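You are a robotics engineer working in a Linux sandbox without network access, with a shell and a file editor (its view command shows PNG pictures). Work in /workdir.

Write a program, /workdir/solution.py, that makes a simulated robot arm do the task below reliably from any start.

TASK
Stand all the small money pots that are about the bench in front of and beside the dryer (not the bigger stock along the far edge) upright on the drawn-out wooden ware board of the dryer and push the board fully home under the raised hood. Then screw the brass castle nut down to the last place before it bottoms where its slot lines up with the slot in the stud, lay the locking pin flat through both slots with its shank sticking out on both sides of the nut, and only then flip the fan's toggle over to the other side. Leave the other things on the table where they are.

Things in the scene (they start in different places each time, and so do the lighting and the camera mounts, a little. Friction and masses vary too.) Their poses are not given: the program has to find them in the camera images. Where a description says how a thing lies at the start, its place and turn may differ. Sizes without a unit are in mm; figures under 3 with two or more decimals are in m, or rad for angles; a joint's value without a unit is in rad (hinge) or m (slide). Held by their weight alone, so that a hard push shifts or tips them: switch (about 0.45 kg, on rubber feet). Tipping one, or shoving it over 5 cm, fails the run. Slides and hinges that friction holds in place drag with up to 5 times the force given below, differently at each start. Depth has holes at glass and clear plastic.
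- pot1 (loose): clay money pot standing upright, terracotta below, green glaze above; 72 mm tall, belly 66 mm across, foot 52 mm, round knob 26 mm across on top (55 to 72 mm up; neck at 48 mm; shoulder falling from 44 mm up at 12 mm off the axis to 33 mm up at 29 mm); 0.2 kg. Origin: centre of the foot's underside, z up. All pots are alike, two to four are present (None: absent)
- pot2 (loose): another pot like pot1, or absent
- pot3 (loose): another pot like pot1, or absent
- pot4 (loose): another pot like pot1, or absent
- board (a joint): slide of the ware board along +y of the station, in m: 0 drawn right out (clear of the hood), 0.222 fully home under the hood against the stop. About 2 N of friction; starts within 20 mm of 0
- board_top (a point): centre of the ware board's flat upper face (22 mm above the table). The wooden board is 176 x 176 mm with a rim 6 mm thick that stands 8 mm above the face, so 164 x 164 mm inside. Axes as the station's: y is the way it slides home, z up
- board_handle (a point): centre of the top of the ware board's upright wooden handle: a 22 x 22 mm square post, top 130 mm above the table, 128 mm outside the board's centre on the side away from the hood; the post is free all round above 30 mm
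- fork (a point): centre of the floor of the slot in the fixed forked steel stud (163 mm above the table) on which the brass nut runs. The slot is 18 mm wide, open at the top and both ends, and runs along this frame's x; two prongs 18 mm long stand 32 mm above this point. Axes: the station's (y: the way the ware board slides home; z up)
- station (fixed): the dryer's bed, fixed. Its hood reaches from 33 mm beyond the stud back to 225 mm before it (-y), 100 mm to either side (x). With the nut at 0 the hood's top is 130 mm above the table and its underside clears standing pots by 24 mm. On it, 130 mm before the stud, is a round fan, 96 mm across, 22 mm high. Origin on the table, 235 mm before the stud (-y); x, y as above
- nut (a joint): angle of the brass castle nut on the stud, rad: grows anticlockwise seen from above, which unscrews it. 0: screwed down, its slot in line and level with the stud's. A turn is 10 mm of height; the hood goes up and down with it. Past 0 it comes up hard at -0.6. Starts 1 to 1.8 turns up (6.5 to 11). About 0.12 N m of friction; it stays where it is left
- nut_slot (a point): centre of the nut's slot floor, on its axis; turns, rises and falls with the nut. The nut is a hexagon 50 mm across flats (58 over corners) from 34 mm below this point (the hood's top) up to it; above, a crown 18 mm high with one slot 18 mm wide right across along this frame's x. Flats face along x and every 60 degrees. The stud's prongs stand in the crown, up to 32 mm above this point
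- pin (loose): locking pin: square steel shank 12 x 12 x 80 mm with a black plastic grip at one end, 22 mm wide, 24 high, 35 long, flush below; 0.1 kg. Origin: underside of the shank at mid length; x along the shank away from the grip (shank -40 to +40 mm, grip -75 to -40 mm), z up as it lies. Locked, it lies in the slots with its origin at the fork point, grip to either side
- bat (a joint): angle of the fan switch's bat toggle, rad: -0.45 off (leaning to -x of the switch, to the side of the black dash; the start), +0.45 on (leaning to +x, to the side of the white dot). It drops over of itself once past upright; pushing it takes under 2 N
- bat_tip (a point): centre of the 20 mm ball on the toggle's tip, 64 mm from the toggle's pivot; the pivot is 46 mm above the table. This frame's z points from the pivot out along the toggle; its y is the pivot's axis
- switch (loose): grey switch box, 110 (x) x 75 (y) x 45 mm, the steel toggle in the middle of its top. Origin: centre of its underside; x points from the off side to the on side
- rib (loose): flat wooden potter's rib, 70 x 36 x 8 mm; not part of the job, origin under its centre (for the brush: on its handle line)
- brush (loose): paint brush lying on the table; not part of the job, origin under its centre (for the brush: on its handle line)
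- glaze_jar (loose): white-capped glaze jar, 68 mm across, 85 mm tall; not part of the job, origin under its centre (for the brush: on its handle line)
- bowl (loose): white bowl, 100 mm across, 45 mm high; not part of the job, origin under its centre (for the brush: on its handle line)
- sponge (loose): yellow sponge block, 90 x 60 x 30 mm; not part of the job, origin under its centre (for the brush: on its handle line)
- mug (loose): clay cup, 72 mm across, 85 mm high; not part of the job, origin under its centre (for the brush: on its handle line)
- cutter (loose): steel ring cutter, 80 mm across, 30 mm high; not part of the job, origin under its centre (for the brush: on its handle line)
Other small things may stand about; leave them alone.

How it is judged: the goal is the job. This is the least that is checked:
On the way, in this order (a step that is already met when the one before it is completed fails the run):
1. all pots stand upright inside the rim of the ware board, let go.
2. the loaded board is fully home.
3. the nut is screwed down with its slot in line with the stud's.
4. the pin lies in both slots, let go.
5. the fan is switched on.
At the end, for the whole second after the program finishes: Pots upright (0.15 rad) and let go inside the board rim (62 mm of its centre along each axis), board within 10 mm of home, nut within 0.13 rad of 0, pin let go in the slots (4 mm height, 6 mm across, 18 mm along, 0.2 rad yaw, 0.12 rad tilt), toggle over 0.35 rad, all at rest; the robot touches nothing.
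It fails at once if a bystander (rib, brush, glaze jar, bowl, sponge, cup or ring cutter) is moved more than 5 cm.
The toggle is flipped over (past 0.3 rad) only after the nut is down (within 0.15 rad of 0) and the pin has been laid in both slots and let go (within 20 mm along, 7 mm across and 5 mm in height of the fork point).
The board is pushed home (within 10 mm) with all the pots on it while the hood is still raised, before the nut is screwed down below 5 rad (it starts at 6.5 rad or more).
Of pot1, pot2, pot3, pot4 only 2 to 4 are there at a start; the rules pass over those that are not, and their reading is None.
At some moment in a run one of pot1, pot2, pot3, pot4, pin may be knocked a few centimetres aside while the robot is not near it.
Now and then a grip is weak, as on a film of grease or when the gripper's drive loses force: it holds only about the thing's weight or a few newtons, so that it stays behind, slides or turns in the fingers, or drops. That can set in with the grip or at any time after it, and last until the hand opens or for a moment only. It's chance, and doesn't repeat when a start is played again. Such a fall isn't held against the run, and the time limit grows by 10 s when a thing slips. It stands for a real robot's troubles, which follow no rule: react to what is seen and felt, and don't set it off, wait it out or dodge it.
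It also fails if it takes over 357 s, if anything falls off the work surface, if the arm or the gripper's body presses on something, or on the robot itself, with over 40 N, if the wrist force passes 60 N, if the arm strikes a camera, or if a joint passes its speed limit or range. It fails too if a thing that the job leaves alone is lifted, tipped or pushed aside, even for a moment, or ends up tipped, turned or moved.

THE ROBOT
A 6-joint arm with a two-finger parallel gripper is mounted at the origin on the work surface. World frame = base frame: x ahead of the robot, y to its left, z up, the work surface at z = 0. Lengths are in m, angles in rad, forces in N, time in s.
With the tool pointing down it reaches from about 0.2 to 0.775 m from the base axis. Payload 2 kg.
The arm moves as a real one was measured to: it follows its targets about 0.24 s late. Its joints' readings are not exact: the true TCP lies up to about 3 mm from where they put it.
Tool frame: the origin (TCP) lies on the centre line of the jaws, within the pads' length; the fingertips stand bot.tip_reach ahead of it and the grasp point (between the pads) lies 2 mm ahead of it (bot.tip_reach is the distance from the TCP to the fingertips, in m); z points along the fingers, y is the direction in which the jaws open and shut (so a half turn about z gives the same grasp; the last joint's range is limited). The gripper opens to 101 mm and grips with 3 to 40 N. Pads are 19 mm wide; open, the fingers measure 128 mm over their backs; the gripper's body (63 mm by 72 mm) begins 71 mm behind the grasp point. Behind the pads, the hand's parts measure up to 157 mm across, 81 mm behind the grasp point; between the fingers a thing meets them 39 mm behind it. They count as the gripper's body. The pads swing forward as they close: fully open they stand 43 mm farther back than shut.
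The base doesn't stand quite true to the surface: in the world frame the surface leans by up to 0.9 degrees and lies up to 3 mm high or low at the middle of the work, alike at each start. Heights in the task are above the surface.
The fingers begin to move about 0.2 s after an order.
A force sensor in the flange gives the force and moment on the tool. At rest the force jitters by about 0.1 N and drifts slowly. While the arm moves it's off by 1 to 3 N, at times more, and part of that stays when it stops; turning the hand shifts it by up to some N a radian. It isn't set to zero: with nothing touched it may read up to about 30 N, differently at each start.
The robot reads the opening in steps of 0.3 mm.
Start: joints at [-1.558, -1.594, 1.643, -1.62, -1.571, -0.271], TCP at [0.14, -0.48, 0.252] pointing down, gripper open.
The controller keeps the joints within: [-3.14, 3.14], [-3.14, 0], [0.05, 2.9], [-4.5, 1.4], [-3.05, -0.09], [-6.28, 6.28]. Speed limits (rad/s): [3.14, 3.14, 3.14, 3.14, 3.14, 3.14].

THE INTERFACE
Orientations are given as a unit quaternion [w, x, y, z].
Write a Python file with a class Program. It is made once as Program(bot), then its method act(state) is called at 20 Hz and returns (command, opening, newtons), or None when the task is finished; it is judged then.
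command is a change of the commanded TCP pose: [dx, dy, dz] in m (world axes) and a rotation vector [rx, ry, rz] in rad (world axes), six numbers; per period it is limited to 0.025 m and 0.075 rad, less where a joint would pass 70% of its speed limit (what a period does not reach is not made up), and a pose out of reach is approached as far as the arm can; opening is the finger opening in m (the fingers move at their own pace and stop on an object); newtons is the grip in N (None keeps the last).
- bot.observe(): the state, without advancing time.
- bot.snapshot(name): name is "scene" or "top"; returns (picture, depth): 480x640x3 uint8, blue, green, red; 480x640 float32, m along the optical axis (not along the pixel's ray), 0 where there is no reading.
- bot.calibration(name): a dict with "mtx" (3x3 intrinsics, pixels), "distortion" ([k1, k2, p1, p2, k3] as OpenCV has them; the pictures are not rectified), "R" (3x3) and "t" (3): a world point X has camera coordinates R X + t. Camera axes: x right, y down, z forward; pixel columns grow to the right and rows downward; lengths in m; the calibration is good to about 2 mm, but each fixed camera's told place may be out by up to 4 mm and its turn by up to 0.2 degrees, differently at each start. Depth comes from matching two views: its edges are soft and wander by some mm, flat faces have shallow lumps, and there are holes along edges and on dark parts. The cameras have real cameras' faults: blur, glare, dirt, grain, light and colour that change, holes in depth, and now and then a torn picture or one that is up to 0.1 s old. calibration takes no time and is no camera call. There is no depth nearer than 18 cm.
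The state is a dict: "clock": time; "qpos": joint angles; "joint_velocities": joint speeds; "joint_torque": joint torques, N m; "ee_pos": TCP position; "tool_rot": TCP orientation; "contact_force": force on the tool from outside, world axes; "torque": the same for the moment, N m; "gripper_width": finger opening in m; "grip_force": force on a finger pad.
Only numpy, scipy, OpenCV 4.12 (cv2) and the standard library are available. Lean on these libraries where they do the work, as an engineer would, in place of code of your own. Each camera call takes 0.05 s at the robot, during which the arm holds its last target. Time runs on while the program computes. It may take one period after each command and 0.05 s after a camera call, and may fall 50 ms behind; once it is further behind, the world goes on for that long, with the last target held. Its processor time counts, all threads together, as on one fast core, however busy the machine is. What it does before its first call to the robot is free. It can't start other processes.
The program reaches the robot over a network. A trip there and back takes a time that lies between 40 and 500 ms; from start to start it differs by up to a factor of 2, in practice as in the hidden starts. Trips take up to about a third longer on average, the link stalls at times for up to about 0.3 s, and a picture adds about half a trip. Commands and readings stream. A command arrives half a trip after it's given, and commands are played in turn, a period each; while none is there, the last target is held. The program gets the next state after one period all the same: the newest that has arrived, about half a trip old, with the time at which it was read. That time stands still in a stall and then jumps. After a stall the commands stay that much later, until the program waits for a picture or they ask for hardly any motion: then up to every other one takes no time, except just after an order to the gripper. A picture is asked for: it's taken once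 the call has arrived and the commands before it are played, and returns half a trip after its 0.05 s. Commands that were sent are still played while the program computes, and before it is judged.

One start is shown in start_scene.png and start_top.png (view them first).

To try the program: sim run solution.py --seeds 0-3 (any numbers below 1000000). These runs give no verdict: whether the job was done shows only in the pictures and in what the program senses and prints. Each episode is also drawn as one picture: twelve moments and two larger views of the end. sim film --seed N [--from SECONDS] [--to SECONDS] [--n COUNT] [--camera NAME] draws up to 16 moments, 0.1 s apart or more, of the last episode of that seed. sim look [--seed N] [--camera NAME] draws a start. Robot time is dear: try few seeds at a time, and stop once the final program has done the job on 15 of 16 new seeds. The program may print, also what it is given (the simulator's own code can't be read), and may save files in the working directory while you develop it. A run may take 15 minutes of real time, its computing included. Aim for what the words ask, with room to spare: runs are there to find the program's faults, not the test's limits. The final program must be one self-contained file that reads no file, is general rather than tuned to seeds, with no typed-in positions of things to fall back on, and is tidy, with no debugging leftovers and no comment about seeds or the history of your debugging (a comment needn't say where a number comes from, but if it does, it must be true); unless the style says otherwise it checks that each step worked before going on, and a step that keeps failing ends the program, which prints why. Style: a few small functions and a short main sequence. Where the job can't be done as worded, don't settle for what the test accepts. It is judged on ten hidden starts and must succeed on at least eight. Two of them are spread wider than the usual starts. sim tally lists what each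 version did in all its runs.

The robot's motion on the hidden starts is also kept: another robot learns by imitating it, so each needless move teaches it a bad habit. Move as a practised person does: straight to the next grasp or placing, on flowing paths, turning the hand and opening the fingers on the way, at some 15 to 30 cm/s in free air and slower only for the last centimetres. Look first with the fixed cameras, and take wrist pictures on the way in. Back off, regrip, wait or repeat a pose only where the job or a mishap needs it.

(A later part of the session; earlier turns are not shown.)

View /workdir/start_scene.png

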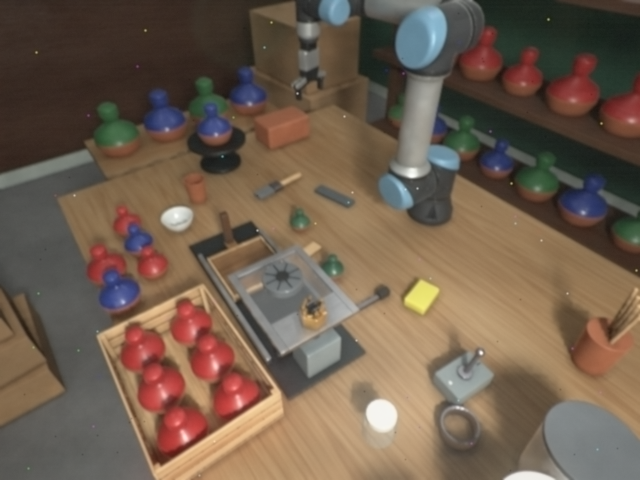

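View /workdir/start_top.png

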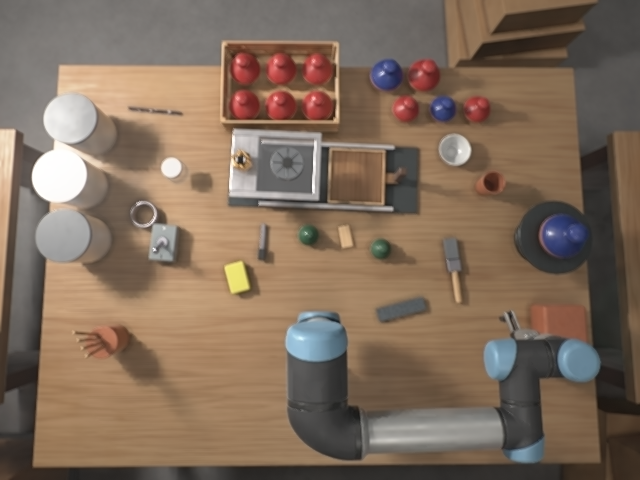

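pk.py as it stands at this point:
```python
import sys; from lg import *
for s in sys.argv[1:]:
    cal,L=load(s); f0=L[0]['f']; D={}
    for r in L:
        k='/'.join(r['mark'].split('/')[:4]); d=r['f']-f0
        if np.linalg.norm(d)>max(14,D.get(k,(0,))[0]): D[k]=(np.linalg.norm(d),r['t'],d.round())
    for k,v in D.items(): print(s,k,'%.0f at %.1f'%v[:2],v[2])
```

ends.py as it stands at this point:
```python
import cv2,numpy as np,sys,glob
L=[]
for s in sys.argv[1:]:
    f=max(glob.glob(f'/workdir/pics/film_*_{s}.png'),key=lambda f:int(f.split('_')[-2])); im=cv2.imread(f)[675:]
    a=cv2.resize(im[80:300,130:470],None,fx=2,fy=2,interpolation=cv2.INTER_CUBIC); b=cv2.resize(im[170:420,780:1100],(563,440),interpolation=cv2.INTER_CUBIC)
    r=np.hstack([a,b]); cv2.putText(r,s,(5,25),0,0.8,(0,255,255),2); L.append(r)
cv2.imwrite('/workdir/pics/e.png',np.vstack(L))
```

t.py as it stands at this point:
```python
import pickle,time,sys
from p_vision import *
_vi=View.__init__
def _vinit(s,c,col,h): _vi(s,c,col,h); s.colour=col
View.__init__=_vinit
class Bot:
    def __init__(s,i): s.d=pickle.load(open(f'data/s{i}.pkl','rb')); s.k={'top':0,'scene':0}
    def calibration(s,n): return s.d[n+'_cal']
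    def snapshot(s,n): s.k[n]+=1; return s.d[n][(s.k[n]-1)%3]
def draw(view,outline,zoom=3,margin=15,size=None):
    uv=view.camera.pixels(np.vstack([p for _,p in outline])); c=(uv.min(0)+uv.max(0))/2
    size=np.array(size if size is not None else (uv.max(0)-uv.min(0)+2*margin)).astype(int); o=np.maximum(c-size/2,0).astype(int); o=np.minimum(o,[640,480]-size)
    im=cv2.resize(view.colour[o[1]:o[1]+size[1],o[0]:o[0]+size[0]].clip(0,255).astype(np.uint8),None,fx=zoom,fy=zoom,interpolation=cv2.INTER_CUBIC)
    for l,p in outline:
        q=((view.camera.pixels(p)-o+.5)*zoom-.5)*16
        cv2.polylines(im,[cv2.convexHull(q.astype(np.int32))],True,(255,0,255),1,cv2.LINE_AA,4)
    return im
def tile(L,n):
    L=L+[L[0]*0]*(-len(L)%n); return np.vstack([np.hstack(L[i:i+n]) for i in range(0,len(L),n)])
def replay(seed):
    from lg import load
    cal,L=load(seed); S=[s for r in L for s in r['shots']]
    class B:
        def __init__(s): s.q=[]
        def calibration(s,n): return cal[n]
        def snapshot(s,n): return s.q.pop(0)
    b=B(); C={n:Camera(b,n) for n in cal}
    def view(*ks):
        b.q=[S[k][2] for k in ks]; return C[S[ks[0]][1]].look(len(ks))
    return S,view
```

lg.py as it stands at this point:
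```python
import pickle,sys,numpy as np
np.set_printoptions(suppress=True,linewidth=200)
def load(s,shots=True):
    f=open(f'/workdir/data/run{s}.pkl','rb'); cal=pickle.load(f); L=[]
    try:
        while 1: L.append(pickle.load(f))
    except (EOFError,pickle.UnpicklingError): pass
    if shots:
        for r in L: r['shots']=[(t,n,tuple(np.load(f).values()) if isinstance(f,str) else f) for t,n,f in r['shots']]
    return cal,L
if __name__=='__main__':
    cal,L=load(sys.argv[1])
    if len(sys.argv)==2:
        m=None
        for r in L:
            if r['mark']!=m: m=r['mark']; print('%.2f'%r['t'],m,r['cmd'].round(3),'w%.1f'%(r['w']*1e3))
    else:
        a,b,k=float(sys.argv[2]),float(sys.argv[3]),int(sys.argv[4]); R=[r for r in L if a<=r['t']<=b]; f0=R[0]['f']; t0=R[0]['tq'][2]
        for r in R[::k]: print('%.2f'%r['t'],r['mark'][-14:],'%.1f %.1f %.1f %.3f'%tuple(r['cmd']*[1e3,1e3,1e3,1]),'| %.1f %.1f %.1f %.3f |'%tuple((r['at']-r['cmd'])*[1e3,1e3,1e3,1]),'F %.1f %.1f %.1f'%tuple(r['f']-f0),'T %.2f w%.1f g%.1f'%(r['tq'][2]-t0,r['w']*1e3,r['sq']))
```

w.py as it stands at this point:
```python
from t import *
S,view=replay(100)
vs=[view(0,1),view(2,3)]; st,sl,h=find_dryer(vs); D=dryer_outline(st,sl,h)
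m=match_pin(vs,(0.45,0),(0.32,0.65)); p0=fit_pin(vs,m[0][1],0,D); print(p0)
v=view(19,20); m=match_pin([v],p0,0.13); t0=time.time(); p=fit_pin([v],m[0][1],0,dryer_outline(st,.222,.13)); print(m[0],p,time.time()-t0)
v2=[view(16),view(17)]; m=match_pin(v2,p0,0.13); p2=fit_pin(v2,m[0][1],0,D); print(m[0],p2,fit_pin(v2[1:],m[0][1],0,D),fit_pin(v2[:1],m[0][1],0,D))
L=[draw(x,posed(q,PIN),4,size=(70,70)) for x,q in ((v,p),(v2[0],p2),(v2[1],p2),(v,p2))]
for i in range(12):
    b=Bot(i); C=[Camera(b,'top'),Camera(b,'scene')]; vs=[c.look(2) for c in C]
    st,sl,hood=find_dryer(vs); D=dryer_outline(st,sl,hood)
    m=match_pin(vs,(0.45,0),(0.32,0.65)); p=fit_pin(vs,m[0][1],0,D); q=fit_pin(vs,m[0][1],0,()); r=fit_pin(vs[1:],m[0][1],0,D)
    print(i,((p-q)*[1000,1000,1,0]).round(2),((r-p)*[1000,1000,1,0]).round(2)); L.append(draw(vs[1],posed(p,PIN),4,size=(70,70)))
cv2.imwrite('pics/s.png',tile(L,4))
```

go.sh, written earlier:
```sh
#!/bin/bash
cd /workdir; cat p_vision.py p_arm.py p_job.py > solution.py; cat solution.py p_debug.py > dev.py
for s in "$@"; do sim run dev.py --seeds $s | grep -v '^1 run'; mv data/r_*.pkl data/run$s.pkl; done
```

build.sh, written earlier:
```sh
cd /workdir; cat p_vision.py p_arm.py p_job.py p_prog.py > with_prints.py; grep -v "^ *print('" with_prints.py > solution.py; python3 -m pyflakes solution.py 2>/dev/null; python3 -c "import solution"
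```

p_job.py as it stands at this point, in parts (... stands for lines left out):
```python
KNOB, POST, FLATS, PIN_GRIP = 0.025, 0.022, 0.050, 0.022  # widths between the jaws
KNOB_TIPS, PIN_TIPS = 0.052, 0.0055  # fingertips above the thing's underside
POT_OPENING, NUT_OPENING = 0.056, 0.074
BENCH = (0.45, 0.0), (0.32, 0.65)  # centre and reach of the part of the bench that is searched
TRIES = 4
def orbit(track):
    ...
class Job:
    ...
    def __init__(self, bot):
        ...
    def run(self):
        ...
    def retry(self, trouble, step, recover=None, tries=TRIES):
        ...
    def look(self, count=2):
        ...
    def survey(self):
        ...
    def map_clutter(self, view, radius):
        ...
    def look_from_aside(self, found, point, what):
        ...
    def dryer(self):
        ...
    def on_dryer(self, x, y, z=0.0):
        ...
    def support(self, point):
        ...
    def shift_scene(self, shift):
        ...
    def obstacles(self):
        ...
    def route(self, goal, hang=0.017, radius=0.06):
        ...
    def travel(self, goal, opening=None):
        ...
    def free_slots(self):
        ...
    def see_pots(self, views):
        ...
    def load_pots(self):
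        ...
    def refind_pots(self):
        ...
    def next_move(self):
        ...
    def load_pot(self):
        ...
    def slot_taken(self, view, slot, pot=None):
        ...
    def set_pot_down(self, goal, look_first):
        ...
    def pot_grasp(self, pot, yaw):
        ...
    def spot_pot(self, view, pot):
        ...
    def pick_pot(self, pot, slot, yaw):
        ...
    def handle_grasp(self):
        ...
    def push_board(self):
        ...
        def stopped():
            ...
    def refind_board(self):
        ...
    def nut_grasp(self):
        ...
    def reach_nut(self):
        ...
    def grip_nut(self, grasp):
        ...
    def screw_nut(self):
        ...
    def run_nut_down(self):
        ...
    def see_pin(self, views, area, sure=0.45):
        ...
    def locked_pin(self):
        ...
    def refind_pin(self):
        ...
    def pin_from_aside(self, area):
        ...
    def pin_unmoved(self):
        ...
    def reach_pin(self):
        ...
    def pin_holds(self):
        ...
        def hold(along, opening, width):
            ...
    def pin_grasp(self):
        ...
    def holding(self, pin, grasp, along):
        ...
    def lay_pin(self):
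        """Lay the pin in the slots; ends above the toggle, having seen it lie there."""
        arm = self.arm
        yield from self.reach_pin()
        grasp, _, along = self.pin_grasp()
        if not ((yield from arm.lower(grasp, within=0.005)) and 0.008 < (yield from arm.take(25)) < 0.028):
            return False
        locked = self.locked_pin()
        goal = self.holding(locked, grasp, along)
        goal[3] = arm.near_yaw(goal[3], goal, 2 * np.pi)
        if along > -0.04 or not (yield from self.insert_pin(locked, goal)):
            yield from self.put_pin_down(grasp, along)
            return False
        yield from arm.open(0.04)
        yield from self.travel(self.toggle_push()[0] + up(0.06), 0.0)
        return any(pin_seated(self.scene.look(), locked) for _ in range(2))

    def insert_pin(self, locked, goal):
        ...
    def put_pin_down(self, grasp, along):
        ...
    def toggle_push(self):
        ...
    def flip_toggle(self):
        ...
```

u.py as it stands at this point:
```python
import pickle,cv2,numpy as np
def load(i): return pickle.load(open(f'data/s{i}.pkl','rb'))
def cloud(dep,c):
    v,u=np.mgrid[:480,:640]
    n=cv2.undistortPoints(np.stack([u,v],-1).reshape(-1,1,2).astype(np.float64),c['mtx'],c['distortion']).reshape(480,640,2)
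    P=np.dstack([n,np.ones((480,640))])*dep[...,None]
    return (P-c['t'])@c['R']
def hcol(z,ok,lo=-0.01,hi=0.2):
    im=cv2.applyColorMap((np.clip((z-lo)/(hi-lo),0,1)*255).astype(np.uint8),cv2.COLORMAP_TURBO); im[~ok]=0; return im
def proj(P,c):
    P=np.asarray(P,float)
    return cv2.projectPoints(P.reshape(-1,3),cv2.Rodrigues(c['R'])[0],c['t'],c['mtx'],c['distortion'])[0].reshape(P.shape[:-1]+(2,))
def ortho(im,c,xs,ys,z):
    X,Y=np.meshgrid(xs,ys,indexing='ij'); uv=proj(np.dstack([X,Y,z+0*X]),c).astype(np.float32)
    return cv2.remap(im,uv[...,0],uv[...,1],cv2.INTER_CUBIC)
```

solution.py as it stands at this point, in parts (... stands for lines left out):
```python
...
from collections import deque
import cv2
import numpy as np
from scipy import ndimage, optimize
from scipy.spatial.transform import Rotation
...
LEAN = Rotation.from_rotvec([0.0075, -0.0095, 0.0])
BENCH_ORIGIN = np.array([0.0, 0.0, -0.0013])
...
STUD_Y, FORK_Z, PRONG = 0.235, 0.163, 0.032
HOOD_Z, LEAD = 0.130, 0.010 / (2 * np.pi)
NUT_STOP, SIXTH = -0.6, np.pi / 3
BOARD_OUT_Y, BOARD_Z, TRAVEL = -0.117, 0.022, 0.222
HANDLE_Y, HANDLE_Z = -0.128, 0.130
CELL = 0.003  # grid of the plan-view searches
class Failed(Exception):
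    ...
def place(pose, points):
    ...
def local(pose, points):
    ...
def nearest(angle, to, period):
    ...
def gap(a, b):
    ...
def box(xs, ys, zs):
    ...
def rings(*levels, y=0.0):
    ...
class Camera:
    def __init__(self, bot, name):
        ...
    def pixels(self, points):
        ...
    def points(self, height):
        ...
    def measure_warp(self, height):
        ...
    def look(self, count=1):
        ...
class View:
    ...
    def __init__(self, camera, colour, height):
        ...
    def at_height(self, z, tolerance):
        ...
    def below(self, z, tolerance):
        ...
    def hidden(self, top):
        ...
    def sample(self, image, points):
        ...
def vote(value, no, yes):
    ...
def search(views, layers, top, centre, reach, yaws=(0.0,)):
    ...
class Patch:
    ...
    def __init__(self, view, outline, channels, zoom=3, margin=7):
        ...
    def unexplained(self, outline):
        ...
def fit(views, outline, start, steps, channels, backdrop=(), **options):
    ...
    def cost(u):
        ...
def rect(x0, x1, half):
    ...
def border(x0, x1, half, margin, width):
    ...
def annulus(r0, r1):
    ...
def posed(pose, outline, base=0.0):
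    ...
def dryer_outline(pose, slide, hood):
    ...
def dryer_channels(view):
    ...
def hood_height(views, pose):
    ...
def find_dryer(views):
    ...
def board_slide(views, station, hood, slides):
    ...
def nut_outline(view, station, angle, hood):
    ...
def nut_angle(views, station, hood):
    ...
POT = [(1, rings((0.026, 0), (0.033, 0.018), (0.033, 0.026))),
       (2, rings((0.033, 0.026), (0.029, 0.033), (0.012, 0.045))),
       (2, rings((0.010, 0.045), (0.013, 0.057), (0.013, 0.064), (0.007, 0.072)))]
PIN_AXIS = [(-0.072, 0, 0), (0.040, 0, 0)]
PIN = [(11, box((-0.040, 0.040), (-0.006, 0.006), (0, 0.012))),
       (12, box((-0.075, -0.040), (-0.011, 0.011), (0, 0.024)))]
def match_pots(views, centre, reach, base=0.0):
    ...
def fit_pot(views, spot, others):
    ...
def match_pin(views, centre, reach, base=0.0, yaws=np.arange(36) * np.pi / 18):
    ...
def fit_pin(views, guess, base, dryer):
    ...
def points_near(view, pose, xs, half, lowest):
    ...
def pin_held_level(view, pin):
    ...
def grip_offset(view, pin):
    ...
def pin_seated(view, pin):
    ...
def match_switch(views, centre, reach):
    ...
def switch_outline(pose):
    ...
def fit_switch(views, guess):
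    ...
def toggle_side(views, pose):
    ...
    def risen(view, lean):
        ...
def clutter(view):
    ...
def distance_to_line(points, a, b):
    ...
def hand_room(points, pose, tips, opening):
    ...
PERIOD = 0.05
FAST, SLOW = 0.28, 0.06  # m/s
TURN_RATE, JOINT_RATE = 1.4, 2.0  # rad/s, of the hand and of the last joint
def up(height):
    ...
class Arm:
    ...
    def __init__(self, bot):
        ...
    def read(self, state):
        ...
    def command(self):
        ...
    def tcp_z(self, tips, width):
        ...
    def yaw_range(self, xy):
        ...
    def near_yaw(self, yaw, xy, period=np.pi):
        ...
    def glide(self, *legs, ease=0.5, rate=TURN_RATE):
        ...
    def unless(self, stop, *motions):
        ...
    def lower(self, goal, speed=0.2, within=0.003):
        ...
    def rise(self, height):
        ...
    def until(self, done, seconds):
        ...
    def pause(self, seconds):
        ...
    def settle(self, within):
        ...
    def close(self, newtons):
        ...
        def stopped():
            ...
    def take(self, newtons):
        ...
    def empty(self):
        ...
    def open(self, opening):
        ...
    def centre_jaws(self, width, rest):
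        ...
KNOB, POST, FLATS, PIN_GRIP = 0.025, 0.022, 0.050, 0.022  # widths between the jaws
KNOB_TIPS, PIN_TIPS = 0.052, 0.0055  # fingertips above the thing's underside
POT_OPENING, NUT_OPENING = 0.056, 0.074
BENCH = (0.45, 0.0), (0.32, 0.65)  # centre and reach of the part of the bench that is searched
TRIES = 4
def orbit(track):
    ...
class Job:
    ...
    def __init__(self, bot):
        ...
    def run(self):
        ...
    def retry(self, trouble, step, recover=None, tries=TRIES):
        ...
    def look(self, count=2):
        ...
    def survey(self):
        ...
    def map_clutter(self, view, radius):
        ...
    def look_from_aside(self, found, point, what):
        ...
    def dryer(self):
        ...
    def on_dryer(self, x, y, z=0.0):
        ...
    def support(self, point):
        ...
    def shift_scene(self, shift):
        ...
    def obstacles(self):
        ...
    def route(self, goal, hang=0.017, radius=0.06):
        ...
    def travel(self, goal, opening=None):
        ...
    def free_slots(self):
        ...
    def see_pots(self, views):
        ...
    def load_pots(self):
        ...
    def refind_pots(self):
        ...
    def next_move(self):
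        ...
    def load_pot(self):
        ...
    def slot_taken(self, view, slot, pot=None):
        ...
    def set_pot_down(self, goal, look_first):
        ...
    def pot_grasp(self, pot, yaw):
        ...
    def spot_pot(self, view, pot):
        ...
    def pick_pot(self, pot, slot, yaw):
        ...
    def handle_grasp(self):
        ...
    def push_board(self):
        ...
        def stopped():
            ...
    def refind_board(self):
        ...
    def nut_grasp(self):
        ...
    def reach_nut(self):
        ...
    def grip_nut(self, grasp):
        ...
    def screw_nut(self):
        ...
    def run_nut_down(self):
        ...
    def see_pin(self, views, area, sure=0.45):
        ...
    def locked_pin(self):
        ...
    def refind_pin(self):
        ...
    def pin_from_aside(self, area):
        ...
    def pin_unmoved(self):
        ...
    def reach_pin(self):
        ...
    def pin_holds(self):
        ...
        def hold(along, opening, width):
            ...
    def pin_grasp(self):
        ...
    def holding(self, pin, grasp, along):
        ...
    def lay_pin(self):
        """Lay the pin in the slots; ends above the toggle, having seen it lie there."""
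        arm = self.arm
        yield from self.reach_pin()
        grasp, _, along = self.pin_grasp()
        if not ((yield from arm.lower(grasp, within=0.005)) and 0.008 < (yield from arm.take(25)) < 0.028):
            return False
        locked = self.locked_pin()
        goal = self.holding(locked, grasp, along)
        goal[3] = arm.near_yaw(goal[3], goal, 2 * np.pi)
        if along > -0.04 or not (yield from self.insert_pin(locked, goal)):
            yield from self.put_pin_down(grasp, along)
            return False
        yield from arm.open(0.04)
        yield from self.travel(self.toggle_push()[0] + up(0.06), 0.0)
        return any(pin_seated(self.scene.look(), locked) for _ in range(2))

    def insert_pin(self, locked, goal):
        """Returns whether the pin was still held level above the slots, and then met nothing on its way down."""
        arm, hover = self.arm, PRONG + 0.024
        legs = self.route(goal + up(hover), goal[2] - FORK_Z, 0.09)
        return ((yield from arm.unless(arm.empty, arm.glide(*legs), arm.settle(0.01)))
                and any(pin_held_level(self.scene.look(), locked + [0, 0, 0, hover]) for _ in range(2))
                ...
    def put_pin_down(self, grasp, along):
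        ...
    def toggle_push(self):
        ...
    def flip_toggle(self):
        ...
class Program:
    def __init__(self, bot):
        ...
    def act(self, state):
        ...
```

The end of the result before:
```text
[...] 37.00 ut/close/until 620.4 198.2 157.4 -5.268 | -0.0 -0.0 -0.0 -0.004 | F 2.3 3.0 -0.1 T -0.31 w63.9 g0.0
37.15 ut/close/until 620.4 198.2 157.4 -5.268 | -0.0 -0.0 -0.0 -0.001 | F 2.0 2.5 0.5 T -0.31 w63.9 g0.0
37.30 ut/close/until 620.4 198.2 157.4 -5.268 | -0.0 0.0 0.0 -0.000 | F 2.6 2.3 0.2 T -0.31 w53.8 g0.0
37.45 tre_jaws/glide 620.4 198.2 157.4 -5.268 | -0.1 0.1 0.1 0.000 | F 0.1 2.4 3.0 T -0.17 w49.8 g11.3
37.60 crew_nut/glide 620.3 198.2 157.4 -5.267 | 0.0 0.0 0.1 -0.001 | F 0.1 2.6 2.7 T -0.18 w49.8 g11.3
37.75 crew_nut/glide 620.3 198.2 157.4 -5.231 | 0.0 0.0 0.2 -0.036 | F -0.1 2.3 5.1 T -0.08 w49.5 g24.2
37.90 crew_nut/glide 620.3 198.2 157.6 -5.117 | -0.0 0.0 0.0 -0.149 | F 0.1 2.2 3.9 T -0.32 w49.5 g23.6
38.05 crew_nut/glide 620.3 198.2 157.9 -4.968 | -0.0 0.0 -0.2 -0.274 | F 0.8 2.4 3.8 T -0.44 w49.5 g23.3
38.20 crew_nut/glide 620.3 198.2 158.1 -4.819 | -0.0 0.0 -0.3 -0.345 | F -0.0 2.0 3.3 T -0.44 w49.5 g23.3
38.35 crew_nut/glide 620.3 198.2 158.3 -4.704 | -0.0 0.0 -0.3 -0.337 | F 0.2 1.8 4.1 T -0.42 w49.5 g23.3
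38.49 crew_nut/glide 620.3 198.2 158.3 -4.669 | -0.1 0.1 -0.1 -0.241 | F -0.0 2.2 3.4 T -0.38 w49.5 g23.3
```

```bash
cd /workdir && cat > p_hang.py <<'E'

def _run(self):
    arm = self.arm
    self.survey()
    for hang in (0.5, 1.0, 1.5):
        grasp, opening, along = self.pin_grasp()
        yield from self.travel(grasp + up(0.05), opening)
        yield from arm.lower(grasp, within=0.005)
        print('took', (yield from arm.take(3)), arm.clock)
        keep = arm.opening
        # lift on an arc about the tip with a loose grip, so that the pin hangs
        L = 0.040 - along
        arc = [self.holding(self.pin, grasp, 0.040 - L * np.cos(a)) + up(L * np.sin(a)) for a in np.linspace(0.1, hang, 6)]
        yield from arm.glide(*[(p, 0.06) for p in arc])
        yield from arm.pause(0.5)
        arm.newtons = 25
        yield from arm.pause(0.5)
        yield from arm.rise(0.1)
        print('put', arm.clock, arm.width)
        yield from self.put_pin_down(grasp, along)
        print('down', arm.clock, arm.width)
        yield from self.refind_pin()
        print(self.pin)
Job.run = _run
E
cat with_prints.py p_hang.py p_debug.py > dev.py; sim run dev.py --seeds 104; mv data/r_*.pkl data/run9104.pkl; python3 pk.py 9104; sim film --seed 104 --from 6 --to 40 --n 16
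```

```text
seed 104: ran (40.99 s, 2.01 s of it while the program computed)
  peaks (forces smoothed over 0.04 s; joint_speed as a share of its limit): {'wrist_N': 2.81, 'joint_speed': 0.33}
  printed:
    pots [0.74, 0.73, 0.73, 0.65] [[-108.0, -324.0, 0.0], [-218.0, 247.0, 0.0], [-163.0, -225.0, 0.0], [-173.0, 107.0, 0.0]]
    see pin [(0.89, [0.432, 0.249, 0.175], 0.0)]
    survey [ 0.6102 -0.0246 -0.0723] 0.0072 6.98 6.85 4
    hold 0.011 -0.055 0.045
    took 0.021910000000000002 7.05
    put 9.75 0.021284
    down 13.85 0.021597
    see pin [(0.91, [0.432, 0.251, 0.175], 0.0)]
    [0.42484272 0.24742468 0.23257544 0.        ]
    hold 0.011 -0.055 0.045
    took 0.021910000000000002 18.125
    put 21.625 0.021284
    down 25.675 0.021597
    see pin [(0.9, [0.432, 0.251, 0.175], 0.0)]
    [0.42548185 0.24744124 0.21578343 0.        ]
    hold 0.011 -0.055 0.045
    took 0.021910000000000002 29.8167
    put 34.1 0.021284
    down 38.0083 0.021597
    see pin [(0.92, [0.432, 0.251, 0.175], 0.0)]
    [0.42501478 0.24726299 0.19214104 0.        ]
seed 104 drawn, picture: /workdir/pics/film_50_104.png
1 run
picture: /workdir/pics/part_4_104.png
```

View /workdir/pics/part_4_104.png

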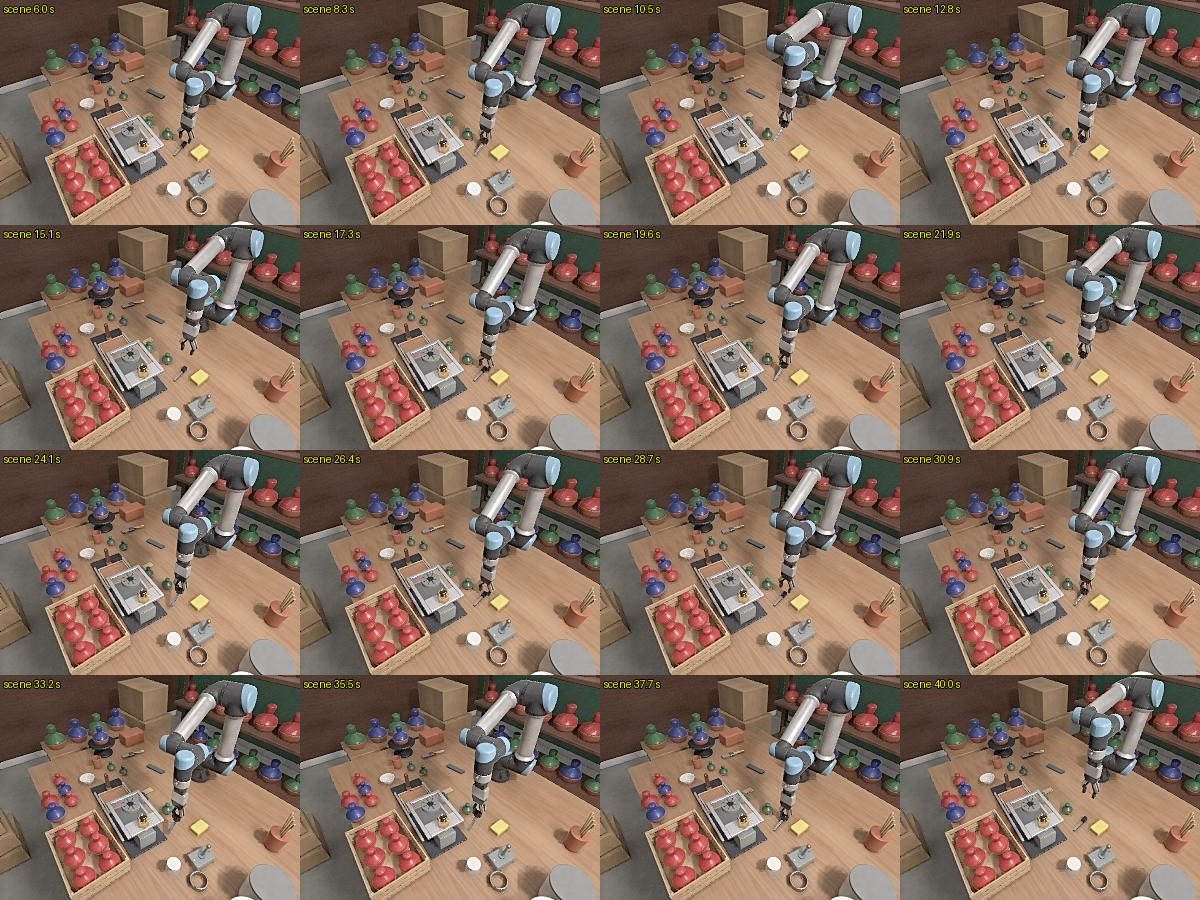

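```bash
cd /workdir && sed -i 's/(yield from arm.take(25))/(yield from arm.take(16))/' p_job.py && ./go.sh 108 109 && python3 pk.py 108 && python3 pk.py 109
```

```text
seed 108: ran (62.11 s, 1.27 s of it while the program computed)
  peaks (forces smoothed over 0.04 s; joint_speed as a share of its limit): {'wrist_N': 22.35, 'joint_speed': 0.45}
  printed:
    pots [0.77, 0.73, 0.73] [[-221.0, 219.0, 0.0], [-138.0, -337.0, 0.0], [-185.0, -36.0, 0.0]]
    see pin [(0.81, [0.432, 0.18, 0.0], 0.0)]
    survey [ 0.6294 -0.0197 -0.0282] 0.0122 6.91 7.43 3
    spot 0.77 [0.1 0.1]
    spot 0.68 [-0.2  0.2]
    spot 0.73 [-0.1  0.4]
    pots [0.67, 0.54, 0.5] [[36.0, -47.0, 22.0], [-45.0, -44.0, 22.0], [-43.0, 37.0, 22.0]]
    centre 0.0219 19.4 [ 2.  -0.1  0. ]
    home -0.0017 True 5.0 0.021910000000000002
    centre 0.0523 -11.2 [ 2.2  1.5 -0. ]
    stop -0.725 1.8 0.051958000000000004 0.051958000000000004
    axis [2.3 0.4] 0.0007127026225282079
    centre 0.0498 0.8 [-0.  0.  0.]
    nut width 0.049454000000000005
    hold 0.011 -0.055 0.045
    spot pin 0.66 0.71 [[0.9, 0.6, 0.0], [0.9, -0.2, 0.0]]
    hold 0.011 -0.055 0.045
    level 118 [0.00183411 0.01148272]
    grip 141 [ 0.004   0.0015 -0.0001]
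    Done.
seed 108 drawn, picture: /workdir/pics/film_51_108.png
seed 109: ran (61.53 s, 1.43 s of it while the program computed)
  peaks (forces smoothed over 0.04 s; joint_speed as a share of its limit): {'wrist_N': 23.24, 'joint_speed': 0.44}
  printed:
    pots [0.75, 0.72, 0.7] [[-213.0, 157.0, 0.0], [-209.0, -212.0, 0.0], [-180.0, -100.0, 0.0]]
    see pin [(0.87, [0.417, 0.21, 0.524], 0.0)]
    survey [ 0.6192  0.0285 -0.0995] 0.0118 6.54 5.95 3
    spot 0.7 [ 0.  -0.1]
    spot 0.63 [ 0.5 -0.9]
    spot 0.74 [-0.  -0.2]
    pots [0.71, 0.51, 0.51] [[39.0, -44.0, 22.0], [-40.0, 42.0, 22.0], [-41.0, -43.0, 22.0]]
    centre 0.0219 13.3 [ 1.4 -0.1  0. ]
    home -0.0021 True 6.0 0.021910000000000002
    centre 0.0498 9.0 [-0.7 -0.1  0. ]
    stop -0.589 1.65 0.049454000000000005 0.049454000000000005
    axis [-0.8 -0.5] 0.0005535021283349634
    centre 0.0501 -0.2 [ 0. -0. -0.]
    nut width 0.049454000000000005
    hold 0.0067 -0.055 0.039
    spot pin 0.86 0.87 [[-0.9, -0.7, 0.0], [-0.9, -0.6, 0.0]]
    hold 0.0067 -0.055 0.039
    level 130 [0.00109254 0.00858227]
    grip 173 [ 0.0004  0.0025 -0.0002]
    Done.
seed 109 drawn, picture: /workdir/pics/film_52_109.png
108 load_pots/load_pot/pick_pot/take 15 at 19.6 [-5. -1. 14.]
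108 retry/push_board/close/until 20 at 27.2 [20. -3. -2.]
108 retry/push_board/centre_jaws/glide 20 at 27.4 [19. -3. -2.]
108 retry/push_board/centre_jaws/pause 20 at 27.5 [19. -3. -2.]
108 retry/push_board/open/until 24 at 30.5 [  9. -23.  -1.]
108 retry/screw_nut/run_nut_down 18 at 36.7 [-9. -7. 13.]
108 retry/screw_nut/open/until 20 at 43.8 [-11.  -7.  15.]
108 retry/screw_nut/grip_nut/glide 26 at 44.2 [ 19.  10. -14.]
109 retry/push_board/open/until 24 at 29.0 [ -7. -22.   8.]
109 retry/screw_nut/run_nut_down/grip_nut 16 at 34.0 [-9. -2. 13.]
```

```bash
cd /workdir && bash build.sh; grep -c "print(" solution.py; md5sum solution.py; sim run solution.py --seeds 110-113 | grep -v drawn; sim tally | tail -1; python3 ends.py 110 111 112 113
```

View /workdir/pics/e.png

```text
6
aafbcea58774f5fa21561f16bbc5abc2  solution.py
seed 110: ran (88.95 s, 1.96 s of it while the program computed)
  peaks (forces smoothed over 0.04 s; joint_speed as a share of its limit): {'wrist_N': 45.91, 'joint_speed': 0.44}
  printed:
    56.7 s: the nut does not screw down yet
    74.8 s: the pin does not lie in the slots yet
    Done.
seed 111: ran (68.29 s, 1.67 s of it while the program computed)
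  peaks (forces smoothed over 0.04 s; joint_speed as a share of its limit): {'wrist_N': 24.43, 'joint_speed': 0.44}
  printed:
    6.3 s: a pot did not get to the board
    Done.
seed 112: ran (61.41 s, 1.47 s of it while the program computed)
  peaks (forces smoothed over 0.04 s; joint_speed as a share of its limit): {'wrist_N': 19.44, 'joint_speed': 0.46}
  printed:
    Done.
seed 113: ran (66.12 s, 1.32 s of it while the program computed)
  peaks (forces smoothed over 0.04 s; joint_speed as a share of its limit): {'wrist_N': 23.07, 'joint_speed': 0.44}
  printed:
    Done.
4 run
version 23, solution.py as it stands: 4 runs, on seeds 110-113; peak wrist force 46 N, highest fall 8 mm, largest shift of a thing to be left alone 0 mm
```

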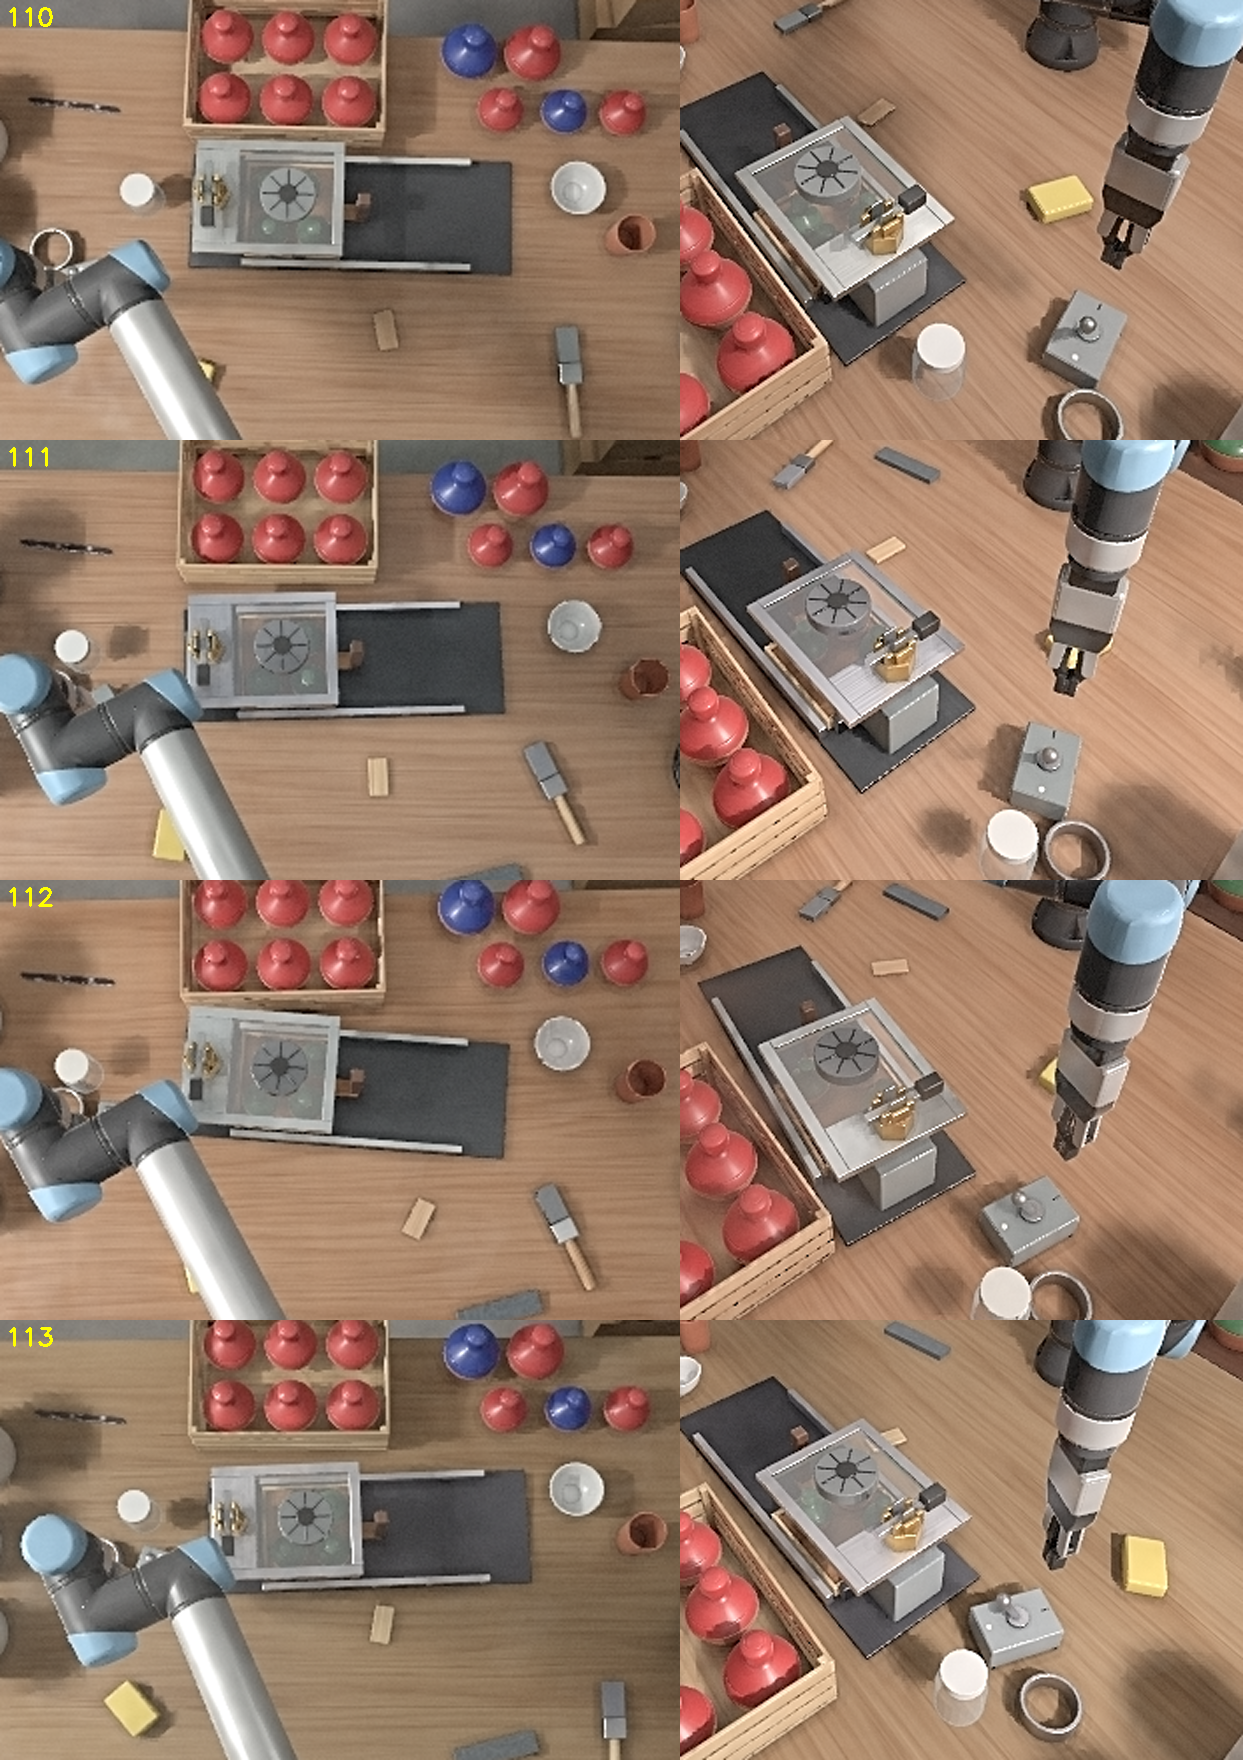

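```bash
cd /workdir && sim film --seed 110 --from 69 --to 76.5 --n 16; sim film --seed 110 --from 73.8 --to 75.3 --n 4;  sim film --seed 110 --from 50 --to 65 --n 16; sim film --seed 111 --from 3 --to 10.5 --n 16; sim --help | head -30
```

```text
picture: /workdir/pics/part_5_110.png
picture: /workdir/pics/part_6_110.png
picture: /workdir/pics/part_7_110.png
picture: /workdir/pics/part_8_111.png
usage: sim [-h] {run,look,film,tally} ...

positional arguments:
  {run,look,film,tally}

options:
  -h, --help            show this help message and exit
```

View /workdir/pics/part_5_110.png

View /workdir/pics/part_6_110.png

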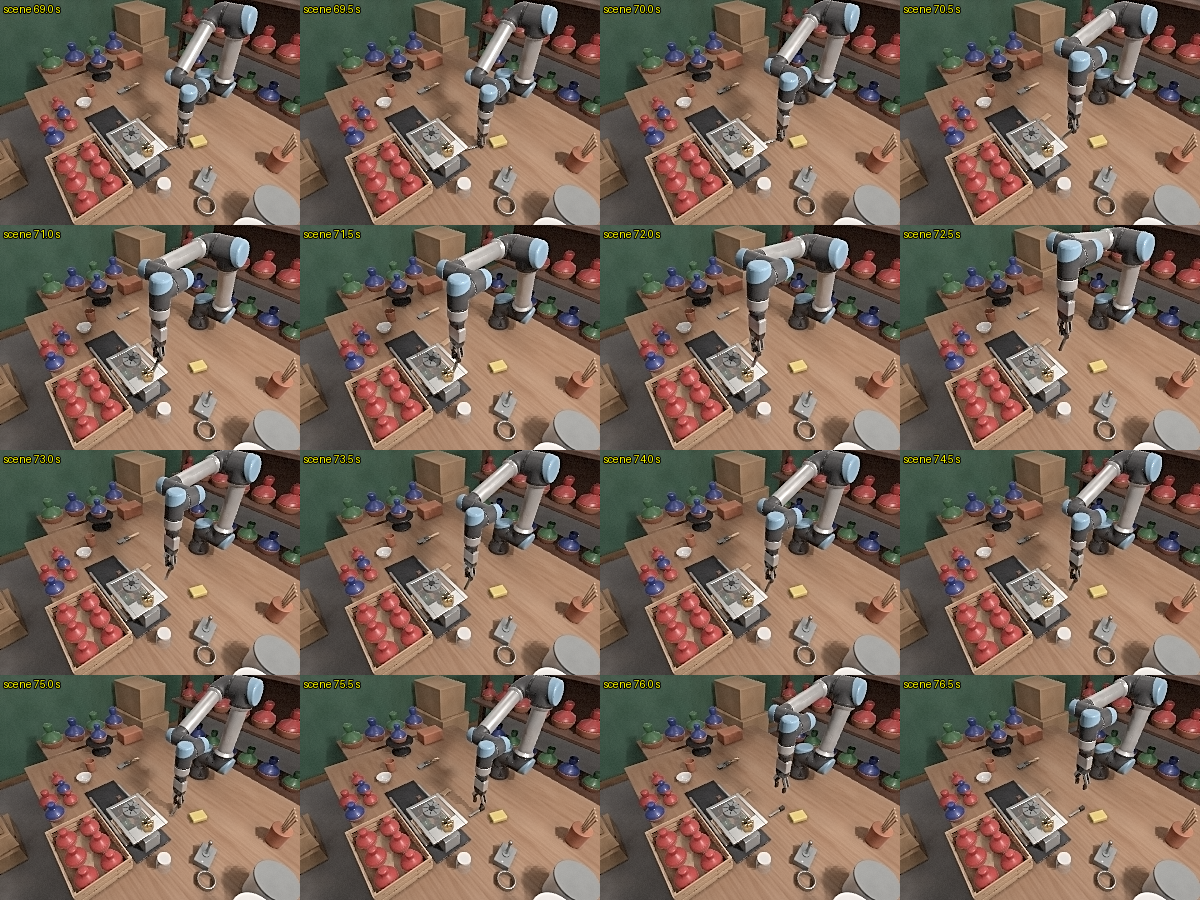

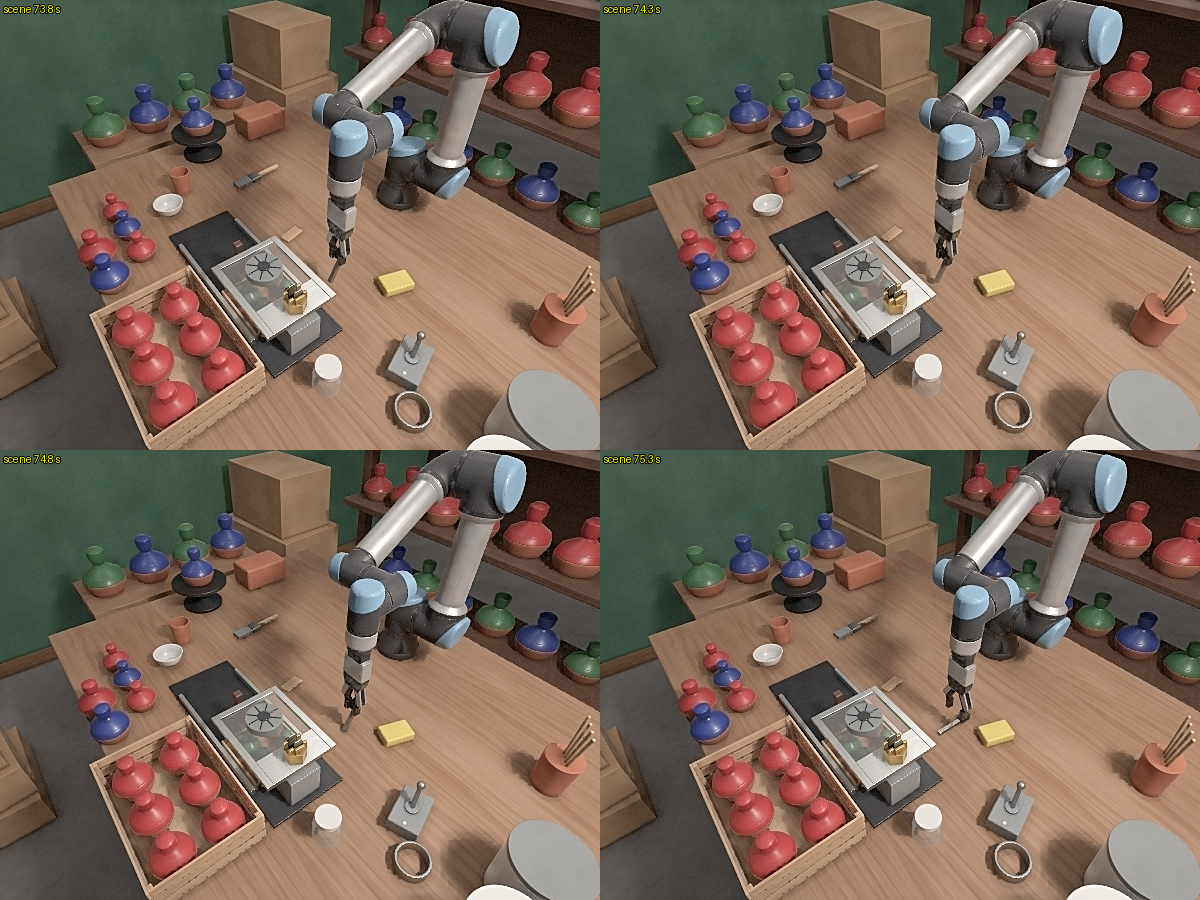

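```bash
cd /workdir && sim film --seed 110 --from 69.9 --to 70.8 --n 4; cat > w.py <<'E'
from t import *
from lg import load
for seed,st in ((104,[0.6099,-0.0244,-0.0743]),(107,[0.6305,-0.0396,0.0447]),(108,[0.6294,-0.0197,-0.0282]),(109,[0.6192,0.0285,-0.0995]),(100,[0.6282,-0.0493,-0.0018])):
    cal,L=load(seed); R=[r for r in L if 'insert_pin' in r['mark']]
    z0=R[0]['at'][2]; out=[]
    for r in R:
        a=r['at']; d=np.array([np.cos(a[3]),np.sin(a[3])]); d*=np.sign(d[0])
        tip=local(st,np.r_[a[:2]+0.095*d,a[2]-z0])
        dx=max(-0.1-tip[0],0); dz=tip[2]-0.130
        out.append((np.hypot(dx,max(dz,0)) if dz>0 else dx, tip))
    k=np.argmin([o[0] for o in out]); print(seed,'min clearance',round(out[k][0]*1000),(out[k][1]*1000).round())
    print('   ',[((o[1][0]*1000).round(),(o[1][2]*1000).round()) for o in out[4:32:2]].__repr__().replace('np.float64',''))
E
python3 w.py
```

View /workdir/pics/part_9_110.png

```text
picture: /workdir/pics/part_9_110.png
104 min clearance 7 [-107.  260.  126.]
    [((-162.0), (0.0)), ((-162.0), (0.0)), ((-162.0), (4.0)), ((-162.0), (11.0)), ((-160.0), (29.0)), ((-155.0), (48.0)), ((-144.0), (72.0)), ((-130.0), (94.0)), ((-114.0), (117.0)), ((-97.0), (138.0)), ((-77.0), (159.0)), ((-59.0), (177.0)), ((-39.0), (194.0)), ((-19.0), (207.0))]
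107 min clearance 4 [-103.  224.  132.]
    [((-149.0), (-0.0)), ((-149.0), (0.0)), ((-149.0), (3.0)), ((-149.0), (13.0)), ((-148.0), (29.0)), ((-144.0), (49.0)), ((-135.0), (74.0)), ((-124.0), (98.0)), ((-113.0), (117.0)), ((-96.0), (142.0)), ((-78.0), (163.0)), ((-56.0), (184.0)), ((-35.0), (200.0)), ((-16.0), (211.0))]
108 min clearance 0 [-97. 210. 128.]
    [((-156.0), (-0.0)), ((-156.0), (0.0)), ((-156.0), (1.0)), ((-156.0), (7.0)), ((-154.0), (19.0)), ((-148.0), (38.0)), ((-139.0), (58.0)), ((-125.0), (84.0)), ((-111.0), (107.0)), ((-97.0), (128.0)), ((-81.0), (150.0)), ((-61.0), (172.0)), ((-43.0), (189.0)), ((-17.0), (207.0))]
109 min clearance 22 [-111.  110.  149.]
    [((-189.0), (0.0)), ((-189.0), (0.0)), ((-189.0), (3.0)), ((-189.0), (12.0)), ((-189.0), (27.0)), ((-189.0), (44.0)), ((-191.0), (59.0)), ((-193.0), (69.0)), ((-198.0), (78.0)), ((-204.0), (85.0)), ((-211.0), (92.0)), ((-218.0), (98.0)), ((-226.0), (104.0)), ((-234.0), (110.0))]
100 min clearance 0 [-95. 278.   0.]
    [((-95.0), (0.0)), ((-95.0), (0.0)), ((-95.0), (1.0)), ((-95.0), (8.0)), ((-95.0), (20.0)), ((-93.0), (40.0)), ((-89.0), (66.0)), ((-86.0), (90.0)), ((-80.0), (118.0)), ((-73.0), (139.0)), ((-59.0), (164.0)), ((-43.0), (184.0)), ((-22.0), (202.0)), ((-4.0), (212.0))]
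```

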